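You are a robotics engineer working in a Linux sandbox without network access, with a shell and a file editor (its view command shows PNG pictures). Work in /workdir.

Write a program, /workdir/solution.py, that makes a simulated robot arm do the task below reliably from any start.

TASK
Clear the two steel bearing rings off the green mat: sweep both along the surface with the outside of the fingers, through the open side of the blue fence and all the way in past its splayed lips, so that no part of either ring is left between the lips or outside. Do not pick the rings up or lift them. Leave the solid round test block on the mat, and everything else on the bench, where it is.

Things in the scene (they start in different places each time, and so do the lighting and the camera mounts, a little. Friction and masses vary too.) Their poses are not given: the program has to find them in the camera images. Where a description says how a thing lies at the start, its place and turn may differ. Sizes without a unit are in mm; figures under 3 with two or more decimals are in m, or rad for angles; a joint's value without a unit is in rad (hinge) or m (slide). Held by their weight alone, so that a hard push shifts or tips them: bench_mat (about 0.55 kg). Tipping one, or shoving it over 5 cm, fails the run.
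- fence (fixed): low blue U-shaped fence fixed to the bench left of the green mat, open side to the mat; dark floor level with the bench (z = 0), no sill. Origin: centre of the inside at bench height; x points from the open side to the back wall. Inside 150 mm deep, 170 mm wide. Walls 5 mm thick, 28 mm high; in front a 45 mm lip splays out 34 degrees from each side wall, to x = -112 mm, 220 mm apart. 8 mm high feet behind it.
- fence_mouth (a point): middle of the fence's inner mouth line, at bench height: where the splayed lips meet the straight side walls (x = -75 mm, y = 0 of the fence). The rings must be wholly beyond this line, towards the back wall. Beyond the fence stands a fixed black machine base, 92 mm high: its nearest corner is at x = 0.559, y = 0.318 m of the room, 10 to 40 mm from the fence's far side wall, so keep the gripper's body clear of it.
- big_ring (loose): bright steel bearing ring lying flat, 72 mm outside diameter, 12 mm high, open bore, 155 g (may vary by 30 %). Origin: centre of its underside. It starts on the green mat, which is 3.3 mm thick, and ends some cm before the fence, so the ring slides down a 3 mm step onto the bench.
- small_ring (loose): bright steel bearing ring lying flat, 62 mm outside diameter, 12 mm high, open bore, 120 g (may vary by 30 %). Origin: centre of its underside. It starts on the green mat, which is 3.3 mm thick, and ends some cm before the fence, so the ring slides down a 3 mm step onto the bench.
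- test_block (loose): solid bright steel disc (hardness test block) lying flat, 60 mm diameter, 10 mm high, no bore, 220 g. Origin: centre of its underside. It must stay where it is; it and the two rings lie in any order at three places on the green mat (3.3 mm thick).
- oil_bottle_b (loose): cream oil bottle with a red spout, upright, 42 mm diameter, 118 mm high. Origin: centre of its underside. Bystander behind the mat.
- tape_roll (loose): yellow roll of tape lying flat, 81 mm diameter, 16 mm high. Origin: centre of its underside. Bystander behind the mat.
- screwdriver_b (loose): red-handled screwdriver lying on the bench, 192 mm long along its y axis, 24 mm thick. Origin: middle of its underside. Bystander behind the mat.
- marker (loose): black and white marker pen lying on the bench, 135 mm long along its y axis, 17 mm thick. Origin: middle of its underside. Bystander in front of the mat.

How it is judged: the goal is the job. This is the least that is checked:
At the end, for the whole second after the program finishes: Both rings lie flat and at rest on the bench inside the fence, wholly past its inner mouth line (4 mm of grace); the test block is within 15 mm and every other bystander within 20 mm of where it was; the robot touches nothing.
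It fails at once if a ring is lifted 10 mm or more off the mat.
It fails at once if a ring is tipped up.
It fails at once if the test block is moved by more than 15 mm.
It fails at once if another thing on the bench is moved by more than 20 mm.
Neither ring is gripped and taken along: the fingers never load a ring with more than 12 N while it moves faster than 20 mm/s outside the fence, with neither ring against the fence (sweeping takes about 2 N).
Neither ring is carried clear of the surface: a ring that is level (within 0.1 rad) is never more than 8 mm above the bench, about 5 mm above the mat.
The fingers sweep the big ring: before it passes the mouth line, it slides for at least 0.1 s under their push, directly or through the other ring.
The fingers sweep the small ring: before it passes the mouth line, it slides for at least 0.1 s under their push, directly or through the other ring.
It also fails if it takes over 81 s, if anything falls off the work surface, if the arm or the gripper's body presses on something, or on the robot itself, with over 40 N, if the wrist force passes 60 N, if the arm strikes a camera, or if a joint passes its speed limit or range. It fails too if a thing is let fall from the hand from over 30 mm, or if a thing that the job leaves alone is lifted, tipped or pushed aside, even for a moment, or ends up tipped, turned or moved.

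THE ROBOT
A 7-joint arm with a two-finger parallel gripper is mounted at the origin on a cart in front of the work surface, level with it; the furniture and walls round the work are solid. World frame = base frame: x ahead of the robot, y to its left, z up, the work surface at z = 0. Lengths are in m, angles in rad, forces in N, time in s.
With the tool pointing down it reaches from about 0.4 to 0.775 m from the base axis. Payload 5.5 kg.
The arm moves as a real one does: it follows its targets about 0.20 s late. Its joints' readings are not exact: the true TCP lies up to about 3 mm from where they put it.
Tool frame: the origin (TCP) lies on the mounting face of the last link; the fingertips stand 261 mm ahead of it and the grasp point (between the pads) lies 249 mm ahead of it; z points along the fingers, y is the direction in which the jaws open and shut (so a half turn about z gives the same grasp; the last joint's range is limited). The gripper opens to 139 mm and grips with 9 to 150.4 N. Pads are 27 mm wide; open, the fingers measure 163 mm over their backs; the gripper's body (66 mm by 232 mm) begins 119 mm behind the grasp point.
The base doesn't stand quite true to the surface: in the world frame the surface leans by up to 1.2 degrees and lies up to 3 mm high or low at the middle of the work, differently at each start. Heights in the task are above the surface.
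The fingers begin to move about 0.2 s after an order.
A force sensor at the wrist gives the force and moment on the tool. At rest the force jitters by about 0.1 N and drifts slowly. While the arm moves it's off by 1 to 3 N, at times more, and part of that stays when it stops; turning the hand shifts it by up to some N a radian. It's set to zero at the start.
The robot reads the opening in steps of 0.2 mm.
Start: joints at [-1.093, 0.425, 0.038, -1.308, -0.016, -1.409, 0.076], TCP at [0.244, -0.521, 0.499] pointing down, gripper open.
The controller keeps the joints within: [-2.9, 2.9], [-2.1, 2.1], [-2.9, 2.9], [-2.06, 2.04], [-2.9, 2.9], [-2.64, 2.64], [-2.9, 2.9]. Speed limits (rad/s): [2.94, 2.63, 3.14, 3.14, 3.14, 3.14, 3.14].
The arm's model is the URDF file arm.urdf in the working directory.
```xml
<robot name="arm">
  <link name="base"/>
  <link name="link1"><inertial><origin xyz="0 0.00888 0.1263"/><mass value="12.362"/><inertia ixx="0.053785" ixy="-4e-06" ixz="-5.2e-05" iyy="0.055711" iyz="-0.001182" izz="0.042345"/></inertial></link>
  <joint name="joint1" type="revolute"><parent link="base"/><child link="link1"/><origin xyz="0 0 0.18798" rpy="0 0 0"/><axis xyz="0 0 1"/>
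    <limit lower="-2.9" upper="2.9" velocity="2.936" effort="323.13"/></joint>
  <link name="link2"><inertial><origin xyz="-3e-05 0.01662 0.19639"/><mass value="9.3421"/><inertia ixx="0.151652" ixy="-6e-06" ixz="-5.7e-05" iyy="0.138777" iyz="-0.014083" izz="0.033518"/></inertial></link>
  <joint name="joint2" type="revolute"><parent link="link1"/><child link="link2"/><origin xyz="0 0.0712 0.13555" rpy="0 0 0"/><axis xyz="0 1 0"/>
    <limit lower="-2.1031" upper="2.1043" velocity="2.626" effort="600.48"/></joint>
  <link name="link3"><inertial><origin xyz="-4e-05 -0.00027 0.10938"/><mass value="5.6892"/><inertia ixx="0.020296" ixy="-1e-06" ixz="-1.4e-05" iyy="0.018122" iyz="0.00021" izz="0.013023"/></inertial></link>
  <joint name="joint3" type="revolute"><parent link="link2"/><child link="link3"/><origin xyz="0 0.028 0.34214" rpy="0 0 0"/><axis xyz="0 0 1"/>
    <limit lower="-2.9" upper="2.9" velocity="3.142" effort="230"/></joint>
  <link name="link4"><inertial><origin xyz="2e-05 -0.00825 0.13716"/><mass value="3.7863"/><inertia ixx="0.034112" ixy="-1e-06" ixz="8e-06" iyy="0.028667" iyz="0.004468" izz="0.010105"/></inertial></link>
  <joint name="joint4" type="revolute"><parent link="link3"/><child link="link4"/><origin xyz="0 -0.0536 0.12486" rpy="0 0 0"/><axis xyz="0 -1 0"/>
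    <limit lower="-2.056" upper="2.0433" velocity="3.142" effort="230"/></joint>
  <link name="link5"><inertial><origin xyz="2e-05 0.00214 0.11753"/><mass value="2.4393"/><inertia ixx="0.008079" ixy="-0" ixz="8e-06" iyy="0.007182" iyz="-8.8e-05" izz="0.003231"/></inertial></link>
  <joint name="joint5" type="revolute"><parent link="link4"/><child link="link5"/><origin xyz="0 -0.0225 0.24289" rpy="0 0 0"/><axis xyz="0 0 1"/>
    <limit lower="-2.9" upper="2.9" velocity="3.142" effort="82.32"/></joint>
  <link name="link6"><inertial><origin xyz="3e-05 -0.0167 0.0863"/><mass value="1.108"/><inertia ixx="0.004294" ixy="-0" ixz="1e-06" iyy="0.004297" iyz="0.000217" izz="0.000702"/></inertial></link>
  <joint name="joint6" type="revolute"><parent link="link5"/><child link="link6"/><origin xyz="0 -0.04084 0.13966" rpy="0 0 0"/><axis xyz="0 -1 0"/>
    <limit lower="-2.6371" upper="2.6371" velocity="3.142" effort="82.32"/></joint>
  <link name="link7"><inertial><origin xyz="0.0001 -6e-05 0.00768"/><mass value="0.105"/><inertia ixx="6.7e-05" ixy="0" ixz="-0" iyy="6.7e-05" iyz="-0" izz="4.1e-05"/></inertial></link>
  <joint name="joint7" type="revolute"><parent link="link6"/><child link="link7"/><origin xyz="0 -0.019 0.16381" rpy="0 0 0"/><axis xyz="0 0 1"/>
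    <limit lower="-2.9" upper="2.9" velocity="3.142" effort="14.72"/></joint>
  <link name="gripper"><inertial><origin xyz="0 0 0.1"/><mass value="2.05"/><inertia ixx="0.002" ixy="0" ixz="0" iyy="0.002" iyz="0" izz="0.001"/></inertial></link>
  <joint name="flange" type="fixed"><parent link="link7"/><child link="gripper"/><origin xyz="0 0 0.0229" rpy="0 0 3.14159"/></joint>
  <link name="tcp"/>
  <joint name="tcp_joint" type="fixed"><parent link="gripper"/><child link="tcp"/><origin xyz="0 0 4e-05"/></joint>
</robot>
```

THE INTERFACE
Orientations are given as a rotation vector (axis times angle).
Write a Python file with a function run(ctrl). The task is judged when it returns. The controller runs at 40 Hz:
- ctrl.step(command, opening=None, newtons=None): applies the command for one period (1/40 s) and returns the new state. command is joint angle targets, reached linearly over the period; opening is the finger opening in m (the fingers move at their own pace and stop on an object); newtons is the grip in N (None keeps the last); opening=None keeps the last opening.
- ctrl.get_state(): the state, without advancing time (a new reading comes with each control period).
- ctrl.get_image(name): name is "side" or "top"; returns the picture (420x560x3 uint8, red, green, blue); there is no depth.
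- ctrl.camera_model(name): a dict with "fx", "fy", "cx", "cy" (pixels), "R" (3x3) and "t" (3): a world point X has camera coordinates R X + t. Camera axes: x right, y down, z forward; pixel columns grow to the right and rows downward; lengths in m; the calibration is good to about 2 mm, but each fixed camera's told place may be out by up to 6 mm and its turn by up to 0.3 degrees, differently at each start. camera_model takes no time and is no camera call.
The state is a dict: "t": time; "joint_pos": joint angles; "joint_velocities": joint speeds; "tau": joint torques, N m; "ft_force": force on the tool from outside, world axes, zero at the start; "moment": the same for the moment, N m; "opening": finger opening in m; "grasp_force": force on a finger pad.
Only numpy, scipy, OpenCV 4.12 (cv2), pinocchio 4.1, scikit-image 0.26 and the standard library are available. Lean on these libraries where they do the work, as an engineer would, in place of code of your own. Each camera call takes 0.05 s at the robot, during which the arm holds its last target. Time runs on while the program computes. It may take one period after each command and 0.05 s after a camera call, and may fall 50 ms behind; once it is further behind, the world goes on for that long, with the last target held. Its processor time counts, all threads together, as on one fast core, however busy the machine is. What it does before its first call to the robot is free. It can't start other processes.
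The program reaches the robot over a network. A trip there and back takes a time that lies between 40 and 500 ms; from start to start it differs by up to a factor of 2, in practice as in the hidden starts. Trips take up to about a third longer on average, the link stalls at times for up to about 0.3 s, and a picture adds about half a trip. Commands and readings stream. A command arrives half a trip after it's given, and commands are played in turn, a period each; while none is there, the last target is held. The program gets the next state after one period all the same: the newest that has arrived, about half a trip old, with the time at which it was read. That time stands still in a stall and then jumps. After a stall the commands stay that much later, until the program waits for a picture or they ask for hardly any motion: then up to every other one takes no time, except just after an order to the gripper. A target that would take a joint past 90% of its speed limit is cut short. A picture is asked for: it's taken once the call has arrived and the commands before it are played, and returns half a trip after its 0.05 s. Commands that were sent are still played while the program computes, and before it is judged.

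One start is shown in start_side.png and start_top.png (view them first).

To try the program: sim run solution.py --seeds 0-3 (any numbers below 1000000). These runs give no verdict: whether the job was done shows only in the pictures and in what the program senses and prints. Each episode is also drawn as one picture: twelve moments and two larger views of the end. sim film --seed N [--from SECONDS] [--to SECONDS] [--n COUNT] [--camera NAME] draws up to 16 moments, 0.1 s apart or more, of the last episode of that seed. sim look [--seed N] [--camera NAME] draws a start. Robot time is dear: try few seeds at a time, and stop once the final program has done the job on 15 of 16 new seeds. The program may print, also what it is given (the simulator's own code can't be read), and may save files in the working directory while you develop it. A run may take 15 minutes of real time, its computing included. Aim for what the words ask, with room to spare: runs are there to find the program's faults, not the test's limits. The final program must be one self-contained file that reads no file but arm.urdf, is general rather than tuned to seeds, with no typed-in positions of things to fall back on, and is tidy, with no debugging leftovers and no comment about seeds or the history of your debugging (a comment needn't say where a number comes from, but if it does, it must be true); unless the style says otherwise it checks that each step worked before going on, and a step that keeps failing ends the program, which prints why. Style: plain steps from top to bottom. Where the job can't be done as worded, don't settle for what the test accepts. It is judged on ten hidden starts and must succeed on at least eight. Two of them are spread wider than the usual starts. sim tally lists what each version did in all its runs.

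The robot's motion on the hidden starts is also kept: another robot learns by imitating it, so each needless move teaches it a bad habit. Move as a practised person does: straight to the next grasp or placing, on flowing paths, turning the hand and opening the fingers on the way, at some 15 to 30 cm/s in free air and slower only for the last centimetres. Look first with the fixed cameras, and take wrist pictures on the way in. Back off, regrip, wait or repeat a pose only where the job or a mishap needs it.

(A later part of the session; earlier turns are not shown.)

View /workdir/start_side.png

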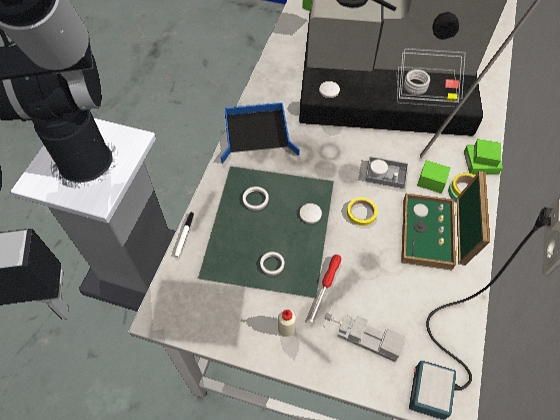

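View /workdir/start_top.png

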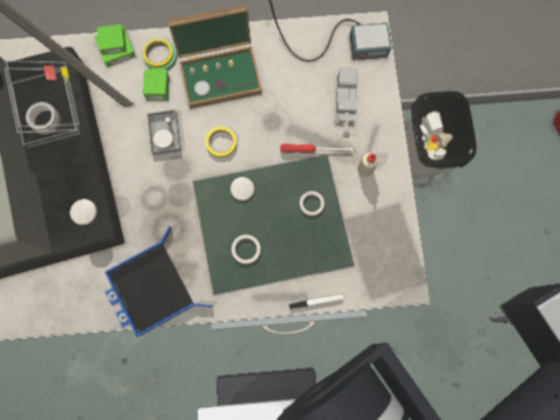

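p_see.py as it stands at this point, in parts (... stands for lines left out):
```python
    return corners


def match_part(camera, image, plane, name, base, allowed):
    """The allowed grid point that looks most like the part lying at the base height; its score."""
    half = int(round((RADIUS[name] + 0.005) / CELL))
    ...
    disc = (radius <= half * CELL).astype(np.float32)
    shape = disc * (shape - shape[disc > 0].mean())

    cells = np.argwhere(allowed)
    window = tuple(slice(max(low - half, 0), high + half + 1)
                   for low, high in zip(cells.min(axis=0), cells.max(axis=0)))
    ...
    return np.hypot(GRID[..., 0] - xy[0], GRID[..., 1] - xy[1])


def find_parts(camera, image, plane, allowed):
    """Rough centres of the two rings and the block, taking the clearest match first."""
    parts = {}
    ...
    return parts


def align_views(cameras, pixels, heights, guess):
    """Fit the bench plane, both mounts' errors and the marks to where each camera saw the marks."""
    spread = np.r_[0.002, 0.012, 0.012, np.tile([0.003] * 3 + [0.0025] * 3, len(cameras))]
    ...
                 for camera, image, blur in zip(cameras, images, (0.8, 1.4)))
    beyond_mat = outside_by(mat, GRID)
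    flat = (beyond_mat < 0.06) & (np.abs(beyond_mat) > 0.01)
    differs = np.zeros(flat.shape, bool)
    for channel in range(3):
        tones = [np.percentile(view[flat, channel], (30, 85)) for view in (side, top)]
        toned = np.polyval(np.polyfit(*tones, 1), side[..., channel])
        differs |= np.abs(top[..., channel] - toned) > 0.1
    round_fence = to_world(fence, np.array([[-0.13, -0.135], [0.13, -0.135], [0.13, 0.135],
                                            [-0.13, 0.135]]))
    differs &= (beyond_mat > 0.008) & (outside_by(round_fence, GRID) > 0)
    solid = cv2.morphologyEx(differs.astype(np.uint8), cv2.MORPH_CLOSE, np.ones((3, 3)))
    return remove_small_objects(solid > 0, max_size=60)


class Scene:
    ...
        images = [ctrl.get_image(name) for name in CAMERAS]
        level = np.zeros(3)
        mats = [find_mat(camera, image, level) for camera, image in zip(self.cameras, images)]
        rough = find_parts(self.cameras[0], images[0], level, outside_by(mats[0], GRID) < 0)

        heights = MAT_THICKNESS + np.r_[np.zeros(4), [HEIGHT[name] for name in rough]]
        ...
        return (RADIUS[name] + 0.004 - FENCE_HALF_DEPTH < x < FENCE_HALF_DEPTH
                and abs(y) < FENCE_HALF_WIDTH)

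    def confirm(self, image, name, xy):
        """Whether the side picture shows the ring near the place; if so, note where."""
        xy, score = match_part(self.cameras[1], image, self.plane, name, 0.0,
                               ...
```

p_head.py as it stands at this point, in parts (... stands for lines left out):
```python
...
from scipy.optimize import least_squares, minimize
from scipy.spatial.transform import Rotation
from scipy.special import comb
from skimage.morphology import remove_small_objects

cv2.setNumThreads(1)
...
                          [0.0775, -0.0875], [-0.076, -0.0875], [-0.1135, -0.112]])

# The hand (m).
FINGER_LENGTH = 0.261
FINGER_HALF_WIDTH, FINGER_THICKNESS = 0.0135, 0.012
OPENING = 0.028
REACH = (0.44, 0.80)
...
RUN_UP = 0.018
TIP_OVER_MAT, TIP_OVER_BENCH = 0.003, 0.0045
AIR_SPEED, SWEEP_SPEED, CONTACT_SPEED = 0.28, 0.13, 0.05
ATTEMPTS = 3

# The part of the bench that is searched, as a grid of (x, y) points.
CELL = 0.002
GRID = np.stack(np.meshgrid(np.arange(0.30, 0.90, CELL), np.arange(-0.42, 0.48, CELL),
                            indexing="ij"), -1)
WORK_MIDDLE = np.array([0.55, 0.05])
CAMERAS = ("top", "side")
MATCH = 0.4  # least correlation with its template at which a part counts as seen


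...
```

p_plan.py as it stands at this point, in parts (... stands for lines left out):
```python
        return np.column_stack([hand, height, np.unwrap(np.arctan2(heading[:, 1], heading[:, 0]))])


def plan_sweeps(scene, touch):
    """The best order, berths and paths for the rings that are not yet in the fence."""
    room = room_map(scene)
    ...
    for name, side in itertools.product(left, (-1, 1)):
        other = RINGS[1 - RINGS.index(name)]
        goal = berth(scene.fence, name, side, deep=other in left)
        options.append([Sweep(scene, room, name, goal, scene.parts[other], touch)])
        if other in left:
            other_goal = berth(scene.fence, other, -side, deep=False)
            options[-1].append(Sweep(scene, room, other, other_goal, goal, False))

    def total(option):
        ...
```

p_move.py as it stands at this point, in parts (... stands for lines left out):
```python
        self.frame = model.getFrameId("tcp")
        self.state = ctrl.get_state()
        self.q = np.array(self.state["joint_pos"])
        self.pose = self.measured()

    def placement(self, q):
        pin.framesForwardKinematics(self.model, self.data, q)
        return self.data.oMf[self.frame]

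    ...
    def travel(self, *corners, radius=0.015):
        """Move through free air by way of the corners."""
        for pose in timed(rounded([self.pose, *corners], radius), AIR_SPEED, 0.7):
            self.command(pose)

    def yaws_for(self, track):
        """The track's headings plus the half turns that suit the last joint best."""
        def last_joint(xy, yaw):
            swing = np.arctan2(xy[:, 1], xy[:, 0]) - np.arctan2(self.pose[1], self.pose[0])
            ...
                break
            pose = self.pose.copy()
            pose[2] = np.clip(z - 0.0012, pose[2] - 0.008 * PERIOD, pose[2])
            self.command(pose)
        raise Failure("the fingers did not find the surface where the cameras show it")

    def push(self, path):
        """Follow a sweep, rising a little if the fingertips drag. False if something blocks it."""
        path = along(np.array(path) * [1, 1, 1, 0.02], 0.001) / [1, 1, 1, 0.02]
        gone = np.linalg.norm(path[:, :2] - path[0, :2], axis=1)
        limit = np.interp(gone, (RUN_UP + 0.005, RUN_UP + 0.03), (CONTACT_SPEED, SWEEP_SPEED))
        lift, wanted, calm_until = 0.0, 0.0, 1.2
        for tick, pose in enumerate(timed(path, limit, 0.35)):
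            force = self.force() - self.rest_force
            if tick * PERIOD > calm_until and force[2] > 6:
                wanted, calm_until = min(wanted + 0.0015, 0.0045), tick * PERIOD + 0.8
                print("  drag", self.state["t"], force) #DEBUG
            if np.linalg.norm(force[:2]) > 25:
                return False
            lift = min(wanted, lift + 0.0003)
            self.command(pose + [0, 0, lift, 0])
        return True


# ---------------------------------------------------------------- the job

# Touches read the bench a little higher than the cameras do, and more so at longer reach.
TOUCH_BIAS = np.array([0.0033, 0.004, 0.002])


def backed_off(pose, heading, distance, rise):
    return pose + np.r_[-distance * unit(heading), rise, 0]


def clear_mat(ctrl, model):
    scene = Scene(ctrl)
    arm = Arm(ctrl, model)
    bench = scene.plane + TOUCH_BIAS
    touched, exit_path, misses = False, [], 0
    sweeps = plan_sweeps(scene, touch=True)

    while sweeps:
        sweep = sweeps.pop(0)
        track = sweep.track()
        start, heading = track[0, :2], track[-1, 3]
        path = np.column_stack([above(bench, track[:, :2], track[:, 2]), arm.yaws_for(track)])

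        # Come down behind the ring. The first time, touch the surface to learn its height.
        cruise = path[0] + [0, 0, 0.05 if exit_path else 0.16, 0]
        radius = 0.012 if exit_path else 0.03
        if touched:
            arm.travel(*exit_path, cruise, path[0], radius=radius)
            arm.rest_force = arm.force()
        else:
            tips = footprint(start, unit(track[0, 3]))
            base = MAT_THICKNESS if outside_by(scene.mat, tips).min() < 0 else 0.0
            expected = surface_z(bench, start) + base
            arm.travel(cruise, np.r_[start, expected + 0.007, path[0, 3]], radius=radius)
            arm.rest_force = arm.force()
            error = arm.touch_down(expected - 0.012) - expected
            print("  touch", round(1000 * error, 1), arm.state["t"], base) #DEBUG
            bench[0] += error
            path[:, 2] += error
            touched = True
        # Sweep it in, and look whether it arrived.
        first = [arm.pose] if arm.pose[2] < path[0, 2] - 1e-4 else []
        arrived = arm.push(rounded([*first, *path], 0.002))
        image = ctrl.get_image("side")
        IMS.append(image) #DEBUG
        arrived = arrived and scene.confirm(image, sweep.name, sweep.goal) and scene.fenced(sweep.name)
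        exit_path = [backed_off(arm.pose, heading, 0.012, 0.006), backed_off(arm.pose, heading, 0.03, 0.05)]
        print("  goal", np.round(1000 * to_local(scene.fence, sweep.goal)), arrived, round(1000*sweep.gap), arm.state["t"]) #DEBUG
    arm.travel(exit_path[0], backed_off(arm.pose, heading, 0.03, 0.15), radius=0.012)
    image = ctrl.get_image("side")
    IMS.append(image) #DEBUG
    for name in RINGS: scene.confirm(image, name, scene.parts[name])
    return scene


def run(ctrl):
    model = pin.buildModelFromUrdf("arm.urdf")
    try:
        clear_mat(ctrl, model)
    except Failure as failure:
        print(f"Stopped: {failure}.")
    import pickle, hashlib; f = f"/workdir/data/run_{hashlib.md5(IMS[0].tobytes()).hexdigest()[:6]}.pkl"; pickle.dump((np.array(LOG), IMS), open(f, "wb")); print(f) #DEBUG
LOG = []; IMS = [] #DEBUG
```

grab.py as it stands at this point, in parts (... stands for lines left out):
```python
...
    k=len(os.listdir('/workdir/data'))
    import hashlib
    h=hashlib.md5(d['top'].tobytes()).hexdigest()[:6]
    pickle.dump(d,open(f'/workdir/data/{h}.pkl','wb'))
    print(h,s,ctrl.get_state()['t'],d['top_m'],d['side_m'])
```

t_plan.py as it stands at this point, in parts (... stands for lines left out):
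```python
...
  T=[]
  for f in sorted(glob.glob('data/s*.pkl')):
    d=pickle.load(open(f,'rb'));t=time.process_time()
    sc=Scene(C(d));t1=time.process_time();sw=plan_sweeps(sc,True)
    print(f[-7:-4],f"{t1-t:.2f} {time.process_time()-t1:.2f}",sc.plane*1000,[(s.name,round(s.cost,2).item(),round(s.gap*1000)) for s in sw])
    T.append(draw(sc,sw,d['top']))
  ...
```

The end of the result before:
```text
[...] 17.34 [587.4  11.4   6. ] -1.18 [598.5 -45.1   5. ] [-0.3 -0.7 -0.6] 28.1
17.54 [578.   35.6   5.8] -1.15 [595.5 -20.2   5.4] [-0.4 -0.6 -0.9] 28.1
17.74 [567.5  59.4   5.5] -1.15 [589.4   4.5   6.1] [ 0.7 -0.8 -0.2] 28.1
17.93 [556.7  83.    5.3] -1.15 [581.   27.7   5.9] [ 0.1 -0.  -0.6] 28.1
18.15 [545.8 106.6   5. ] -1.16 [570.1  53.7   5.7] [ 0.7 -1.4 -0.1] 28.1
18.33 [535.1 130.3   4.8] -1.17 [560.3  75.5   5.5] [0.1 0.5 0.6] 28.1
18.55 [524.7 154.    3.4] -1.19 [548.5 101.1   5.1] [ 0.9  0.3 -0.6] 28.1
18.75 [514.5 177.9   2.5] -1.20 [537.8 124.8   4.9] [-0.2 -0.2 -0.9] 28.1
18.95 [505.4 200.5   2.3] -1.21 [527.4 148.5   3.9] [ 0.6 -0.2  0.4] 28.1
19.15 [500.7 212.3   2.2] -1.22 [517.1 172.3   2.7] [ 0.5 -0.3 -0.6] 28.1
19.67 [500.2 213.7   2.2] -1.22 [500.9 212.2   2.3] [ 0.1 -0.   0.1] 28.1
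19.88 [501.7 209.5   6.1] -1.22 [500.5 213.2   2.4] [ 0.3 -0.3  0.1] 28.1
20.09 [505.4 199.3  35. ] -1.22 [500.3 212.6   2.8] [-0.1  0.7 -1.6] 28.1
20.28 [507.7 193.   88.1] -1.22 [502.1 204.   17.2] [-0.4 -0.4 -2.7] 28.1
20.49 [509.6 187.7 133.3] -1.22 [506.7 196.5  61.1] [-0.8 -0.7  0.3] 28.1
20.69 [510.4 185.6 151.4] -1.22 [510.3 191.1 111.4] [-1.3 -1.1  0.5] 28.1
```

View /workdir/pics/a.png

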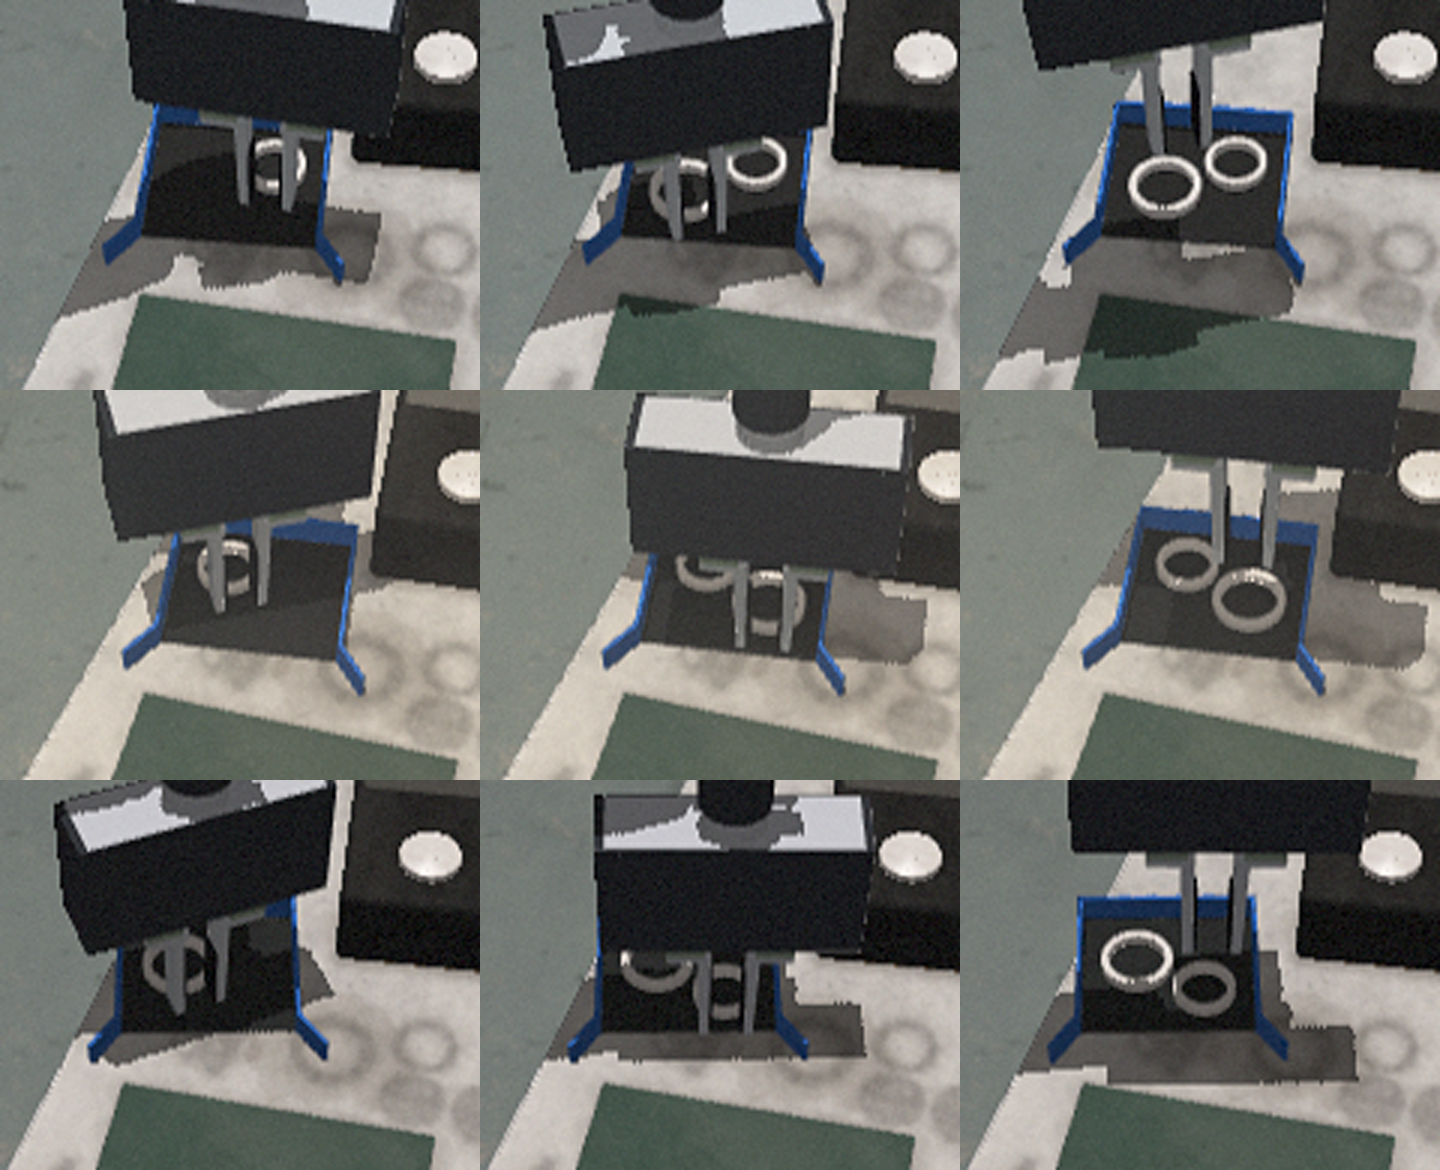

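```bash
cd /workdir; python - <<'E'
s=open('p_see.py').read()
a=s.index('def match_part');b=s.index('    cells = np.argwhere(allowed)')
s=s[:a]+'''def hidden_cells(camera, solids, centre, half):
    """Which cells of a level patch round the centre lie behind the convex solids."""
    hidden = np.zeros((2 * half + 1, 2 * half + 1), np.uint8)
    for corners in solids:
        rays = corners - camera.place
        xy = camera.place[:2] + rays[:, :2] * (centre[2] - camera.place[2]) / rays[:, 2:]
        cells = np.rint((xy - centre[:2]) / CELL + half).astype(np.int32)
        cv2.fillConvexPoly(hidden, cv2.convexHull(cells[:, ::-1].copy()), 1)
    return hidden > 0


def match_part(camera, image, plane, name, base, allowed, solids=()):
    """The allowed grid point that looks most like the part lying at the base height; its score.

    Solids are things that stand in front of the part; what they hide is left out.
    """
    half = int(round((RADIUS[name] + 0.005) / CELL))
    radius = CELL * np.hypot(*np.mgrid[-half:half + 1, -half:half + 1])
    shape = np.clip((RADIUS[name] - radius) / 0.004 + 0.5, 0, 1)
    if name in RINGS:
        shape *= np.clip((radius - RADIUS[name] + RIM_WIDTH) / 0.004 + 0.5, 0, 1)
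    centre = above(plane, GRID[allowed].mean(axis=0), base + HEIGHT[name])
    disc = (radius <= half * CELL) & ~hidden_cells(camera, solids, centre, half)
    shape = disc * (shape - shape[disc].mean())

'''+s[b:]
a=s.index('def find_parts');b=s.index('def align_views')
s=s[:a]+'''def find_parts(camera, image, plane, allowed, known):
    """Rough centres of the parts that are not yet known, taking the clearest match first."""
    parts = dict(known)
    while len(parts) < len(RADIUS):
        for xy in parts.values():
            allowed = allowed & (distance_to(xy) > 0.05)
        matches = {name: match_part(camera, image, plane, name, MAT_THICKNESS, allowed)
                   for name in RADIUS if name not in parts}
        name = max(matches, key=lambda n: matches[n][1])
        parts[name], score = matches[name]
        print("  find", name, round(score, 2), np.round(1000 * parts[name])) #DEBUG
        if score < FAIR_MATCH:
            raise Failure(f"the {name} is not to be seen")
    return parts


'''+s[b:]
s=s.replace("rough = find_parts(self.cameras[0], images[0], level, outside_by(mats[0], GRID) < 0)","rough = find_parts(self.cameras[0], images[0], level, outside_by(mats[0], GRID) < 0, {})")
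s=s.replace("differs = np.zeros(flat.shape, bool)","difference = np.zeros(flat.shape)").replace("differs |= np.abs(top[..., channel] - toned) > 0.1","difference = np.maximum(difference, np.abs(top[..., channel] - toned))")
s=s.replace('''    differs &= (beyond_mat > 0.008) & (outside_by(round_fence, GRID) > 0)
    solid = cv2.morphologyEx(differs.astype(np.uint8), cv2.MORPH_CLOSE, np.ones((3, 3)))
    return remove_small_objects(solid > 0, max_size=60)
''','''    difference *= (beyond_mat > 0.008) & (outside_by(round_fence, GRID) > 0)
    differs = apply_hysteresis_threshold(difference, 0.07, 0.13)
    solid = cv2.morphologyEx(differs.astype(np.uint8), cv2.MORPH_CLOSE, np.ones((3, 3)))
    return remove_small_objects(solid > 0, max_size=40)
''')
a=s.index('    def confirm')
s=s[:a]+'''    def match_near(self, image, name, solids=()):
        """Best match in the side picture close to where the part is believed to be."""
        xy = self.parts[name]
        base = MAT_THICKNESS if outside_by(self.mat, xy) < 0 else 0.0
        found = match_part(self.cameras[1], image, self.plane, name, base,
                           distance_to(xy) < 0.016, solids)
        print("  near", name, round(found[1], 2), np.round(1000 * (found[0] - xy) @ turn(self.fence[2]))) #DEBUG
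        return found

    def look_again(self, image):
        """Update the parts from a side picture, searching widely for any that has strayed."""
        matches = {name: self.match_near(image, name) for name in RADIUS}
        known = {name: xy for name, (xy, score) in matches.items() if score > GOOD_MATCH}
        outline = np.vstack([self.mat, to_world(self.fence, FENCE_OUTLINE)]).astype(np.float32)
        allowed = outside_by(cv2.convexHull(outline)[:, 0], GRID) < 0
        self.parts = find_parts(self.cameras[1], image, self.plane, allowed, known)

'''
open('p_see.py','w').write(s)
h=open('p_head.py').read()
h=h.replace('MATCH = 0.4  # least correlation with its template at which a part counts as seen','FAIR_MATCH, GOOD_MATCH = 0.3, 0.5  # correlations of a part with its template')
h=h.replace('from skimage.morph','from skimage.filters import apply_hysteresis_threshold\nfrom skimage.morph')
h=h.replace('FINGER_LENGTH = 0.261\n','TIP_AHEAD_OF_TCP, BODY_ABOVE_TIP = 0.261, 0.131\n')
h=h.replace('ATTEMPTS = 3\n','''ATTEMPTS = 3
# Touches read the bench a little higher than the cameras do: a correction to the plane.
TOUCH_BIAS = np.array([0.0033, 0.004, 0.002])
''')
open('p_head.py','w').write(h)
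p=open('p_plan.py').read()
p=p.replace('def plan_sweeps(scene, touch):','def plan_sweeps(scene):').replace('scene.parts[other], touch)','scene.parts[other], touch=True)').replace('other_goal, goal, False)','other_goal, goal, touch=False)')
open('p_plan.py','w').write(p)
m=open('p_move.py').read().replace('FINGER_LENGTH','TIP_AHEAD_OF_TCP')
a=m.index('    def push(self');
m=m[:a]+'''    def push(self, path):
        """Follow a sweep, rising a little if the fingertips drag. False if something blocks it."""
        path = rounded([self.pose, *path], 0.002)
        gone = np.linalg.norm(path[:, :2] - path[0, :2], axis=1)
        limit = np.interp(gone, (RUN_UP + 0.005, RUN_UP + 0.03), (CONTACT_SPEED, SWEEP_SPEED))
        lift, wanted, deaf_until = 0.0, 0.0, 1.2
        for tick, pose in enumerate(timed(path, limit, 0.35)):
            force = self.force() - self.free_force
            if np.linalg.norm(force[:2]) > 20:
                return False
            if force[2] > 6 and tick * PERIOD > deaf_until:
                wanted, deaf_until = min(wanted + 0.0015, 0.0045), tick * PERIOD + 0.8
                print("  drag", self.state["t"], force) #DEBUG
            lift = min(wanted, lift + 0.0003)
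            self.command(pose + [0, 0, lift, 0])
        return True

    def solids(self):
        """Corner points of the two tapered fingers and of the gripper's body, a little enlarged."""
        def layer(half_width, near, far, height):
            xy = np.array([[x, y] for x in (-half_width, half_width) for y in (near, far)])
            return np.column_stack([to_world(self.pose[[0, 1, 3]], xy),
                                    np.full(4, self.pose[2] + height)])

        inner, half_width = OPENING / 2, FINGER_HALF_WIDTH + 0.002
        fingers = [np.vstack([layer(half_width, side * inner, side * (inner + thickness), height)
                              for thickness, height in ((FINGER_THICKNESS, 0.0),
                                                        (0.02, BODY_ABOVE_TIP))])
                   for side in (-1, 1)]
        body = np.vstack([layer(0.035, -0.118, 0.118, BODY_ABOVE_TIP + rise) for rise in (-0.01, 0.1)])
        return [*fingers, body]


# ---------------------------------------------------------------- the job

def backed_off(pose, heading, distance, rise):
    return pose + np.r_[-distance * unit(heading), rise, 0]


def touch_behind_ring(arm, scene, bench, sweep):
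    """Come down from high up behind the ring and touch; return the bench plane as touched."""
    track = sweep.track()
    xy, yaw = track[0, :2], arm.yaws_for(track)[0]
    on_mat = outside_by(scene.mat, footprint(xy, unit(yaw))).min() < 0
    expected = surface_z(bench, xy) + (MAT_THICKNESS if on_mat else 0.0)
    arm.travel(np.r_[xy, expected + 0.165, yaw], np.r_[xy, expected + 0.007, yaw], radius=0.03)
    error = arm.touch_down(expected - 0.012) - expected
    print("  touch", round(1000 * error, 1), arm.state["t"], on_mat) #DEBUG
    return bench + [error, 0, 0]


def sweep_rings(ctrl, arm, scene):
    """Sweep in the rings that are outside, then rise above the fence, out of the camera's way."""
    sweeps = plan_sweeps(scene)
    bench = touch_behind_ring(arm, scene, scene.plane + TOUCH_BIAS, sweeps[0])
    way_out = []
    for sweep in sweeps:
        track = sweep.track()
        path = np.column_stack([above(bench, track[:, :2], track[:, 2]), arm.yaws_for(track)])
        if way_out:
            arm.travel(*way_out, path[0] + [0, 0, 0.05, 0], path[0], radius=0.012)
        went_through = arm.push(path)
        print("  swept", sweep.name, went_through, round(1000 * sweep.gap), arm.state["t"]) #DEBUG
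        scene.parts[sweep.name] = sweep.goal
        heading = arm.pose[3] + track[0, 3] - path[0, 3]
        way_out = [backed_off(arm.pose, heading, 0.012, 0.006),
                   backed_off(arm.pose, heading, 0.020, 0.050)]
        if not went_through:
            print(f"Something blocked the sweep of the {sweep.name}.")
            break
        if sweep is not sweeps[-1]:
            _, score = scene.match_near(ctrl.get_image("side"), sweep.name, arm.solids())
            if score < GOOD_MATCH:
                print(f"The {sweep.name} does not show in front of the fingers.")
                break
    high = backed_off(arm.pose, heading, 0.020, 0.175)
    lookout = backed_off(path[-1], track[-1, 3], 0.020, 0.175)
    arm.travel(*way_out, high, lookout, radius=0.012)


def clear_mat(ctrl, model):
    scene = Scene(ctrl)
    arm = Arm(ctrl, model)
    block_start = scene.parts[BLOCK]
    for _ in range(ATTEMPTS):
        sweep_rings(ctrl, arm, scene)
        scene.look_again(ctrl.get_image("side"))
        if np.linalg.norm(scene.parts[BLOCK] - block_start) > 0.015:
            raise Failure("the test block has been moved")
        if all(scene.fenced(name) for name in RINGS):
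            print("  ends", [np.round(1000 * to_local(scene.fence, scene.parts[n])) for n in RINGS]) #DEBUG
            return
    raise Failure(f"a ring is still not in the fence after {ATTEMPTS} attempts")


def run(ctrl):
    model = pin.buildModelFromUrdf("arm.urdf")
    ctrl = Spy(ctrl) #DEBUG
    try:
        clear_mat(ctrl, model)
        print("Both rings are in the fence.")
    except Failure as failure:
        print(f"Stopped: {failure}.")
    ctrl.save() #DEBUG
'''
m=m.replace('''        self.pose = self.measured()

''','''        self.pose = self.measured()
        self.free_force = self.force()

''',1).replace('''            self.command(pose)

    def yaws_for''','''            self.command(pose)
        self.free_force = self.force()

    def yaws_for''')
open('p_move.py','w').write(m)
E
cat > p_dbg.py <<'E'
LOG=[]
class Spy:
    def __init__(s,c): s.c=c; s.ims=[]; s.step=c.step; s.get_state=c.get_state; s.camera_model=c.camera_model
    def get_image(s,n):
        i=s.c.get_image(n); s.ims.append((i,LOG[-1] if LOG else None)); return i
    def save(s):
        import pickle,hashlib
        f=f"/workdir/data/run_{hashlib.md5(s.ims[0][0].tobytes()).hexdigest()[:6]}_{len(s.ims)}.pkl"
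        pickle.dump(dict(log=np.array(LOG),ims=s.ims,top=s.ims[0][0],side=s.ims[1][0],top_m=s.camera_model('top'),side_m=s.camera_model('side')),open(f,'wb'));print(f)
E
cat > build.sh <<'E'
cat p_head.py p_see.py p_plan.py p_move.py p_dbg.py > dev.py
cat p_head.py p_see.py p_plan.py p_move.py | grep -v '#DEBUG' > solution.py
E
sh build.sh
sim run grab.py --seeds 20-49 > grab.log; python - <<'E'
import re,os
for s,h in re.findall(r'seed (\d+): ran.*?\n    ([0-9a-f]{6}) ',open('grab.log').read(),re.S): os.rename(f'data/{h}.pkl',f'data/s{int(s):03d}.pkl')
E
sed -i "s/^exec(.*/exec(open('solution.py').read())/; s/plan_sweeps(sc,True)/plan_sweeps(sc)/; s/^  cv2.imwrite.*/  for n,o in (('a',0),('b',25)): cv2.imwrite(f'pics\/{n}.png',np.vstack([np.hstack(T[o+i:o+i+5]) for i in range(0,25,5)])[...,::-1])/" t_plan.py; OMP_NUM_THREADS=1 python t_plan.py | tail -32
```

View /workdir/pics/b.png

View /workdir/pics/a.png

```text
018 0.70 0.14 [ 0.14 13.58  0.04] [('big ring', 0.43, 13), ('small ring', 0.22, 17)]
019 0.72 0.13 [-0.55  9.17  5.83] [('small ring', 0.28, 18), ('big ring', 0.37, 18)]
020 0.71 0.14 [ -0.37   8.64 -22.31] [('small ring', 0.38, 18), ('big ring', 0.5, 13)]
021 0.72 0.13 [  0.1  -22.36 -10.13] [('big ring', 0.3, 18), ('small ring', 0.41, 16)]
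022 0.70 0.13 [  0.06 -10.94  -5.78] [('small ring', 0.28, 17), ('big ring', 0.41, 17)]
023 0.70 0.13 [  0.25   4.43 -13.1 ] [('big ring', 0.31, 18), ('small ring', 0.34, 18)]
024 0.72 0.14 [-0.98  9.3   9.95] [('big ring', 0.29, 17), ('small ring', 0.41, 18)]
025 0.72 0.14 [  0.11 -14.86  -9.43] [('small ring', 0.37, 18), ('big ring', 0.45, 16)]
026 0.70 0.14 [-0.75 -1.73 -9.06] [('small ring', 0.28, 18), ('big ring', 0.38, 18)]
027 0.69 0.14 [0.22 9.04 4.53] [('big ring', 0.36, 15), ('small ring', 0.37, 18)]
028 0.69 0.14 [-0.3   7.75 -2.85] [('big ring', 0.26, 18), ('small ring', 0.42, 16)]
029 0.70 0.13 [ -0.2   -2.57 -21.58] [('big ring', 0.29, 18), ('small ring', 0.31, 18)]
030 0.73 0.13 [ -0.28   8.13 -14.36] [('big ring', 0.25, 18), ('small ring', 0.44, 18)]
031 0.70 0.13 [ 0.16 17.01  2.2 ] [('big ring', 0.37, 18), ('small ring', 0.4, 18)]
032 0.66 0.13 [-0.32  3.5  -1.46] [('small ring', 0.31, 18), ('big ring', 0.43, 14)]
033 0.66 0.12 [ -0.37 -18.39  -6.88] [('big ring', 0.4, 14), ('small ring', 0.46, 17)]
034 0.68 0.14 [-0.09 -6.9  -1.05] [('small ring', 0.35, 18), ('big ring', 0.46, 18)]
035 0.67 0.13 [-0.15 -5.84  4.92] [('big ring', 0.34, 18), ('small ring', 0.45, 18)]
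036 0.66 0.13 [  0.11 -15.04  -7.35] [('big ring', 0.38, 18), ('small ring', 0.34, 18)]
037 0.69 0.13 [ -0.35  -3.26 -22.11] [('small ring', 0.26, 18), ('big ring', 0.35, 15)]
038 0.68 0.13 [ -0.07  11.29 -18.3 ] [('big ring', 0.37, 18), ('small ring', 0.22, 17)]
039 0.69 0.13 [-0.26 10.4   5.65] [('small ring', 0.3, 18), ('big ring', 0.42, 13)]
040 0.68 0.13 [  0.02 -15.29 -13.45] [('small ring', 0.39, 14), ('big ring', 0.45, 17)]
041 0.67 0.13 [ -0.32   0.54 -23.38] [('big ring', 0.28, 18), ('small ring', 0.36, 16)]
042 0.71 0.13 [ 0.41 -1.09  7.73] [('big ring', 0.25, 18), ('small ring', 0.48, 17)]
043 0.70 0.13 [ -0.26   2.3  -11.67] [('big ring', 0.35, 16), ('small ring', 0.43, 17)]
044 0.69 0.13 [ -0.53  10.03 -19.79] [('big ring', 0.29, 18), ('small ring', 0.38, 17)]
045 0.68 0.12 [ 0.72 -6.25 -3.97] [('big ring', 0.32, 18), ('small ring', 0.33, 17)]
046 0.67 0.12 [  0.34   2.15 -15.46] [('big ring', 0.22, 18), ('small ring', 0.42, 18)]
047 0.69 0.13 [-0.03 -4.87 -9.29] [('big ring', 0.39, 15), ('small ring', 0.33, 16)]
048 0.66 0.12 [  0.22  -0.28 -15.12] [('big ring', 0.27, 18), ('small ring', 0.39, 18)]
049 0.68 0.13 [ 0.03  0.14 13.71] [('small ring', 0.32, 18), ('big ring', 0.43, 17)]
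```

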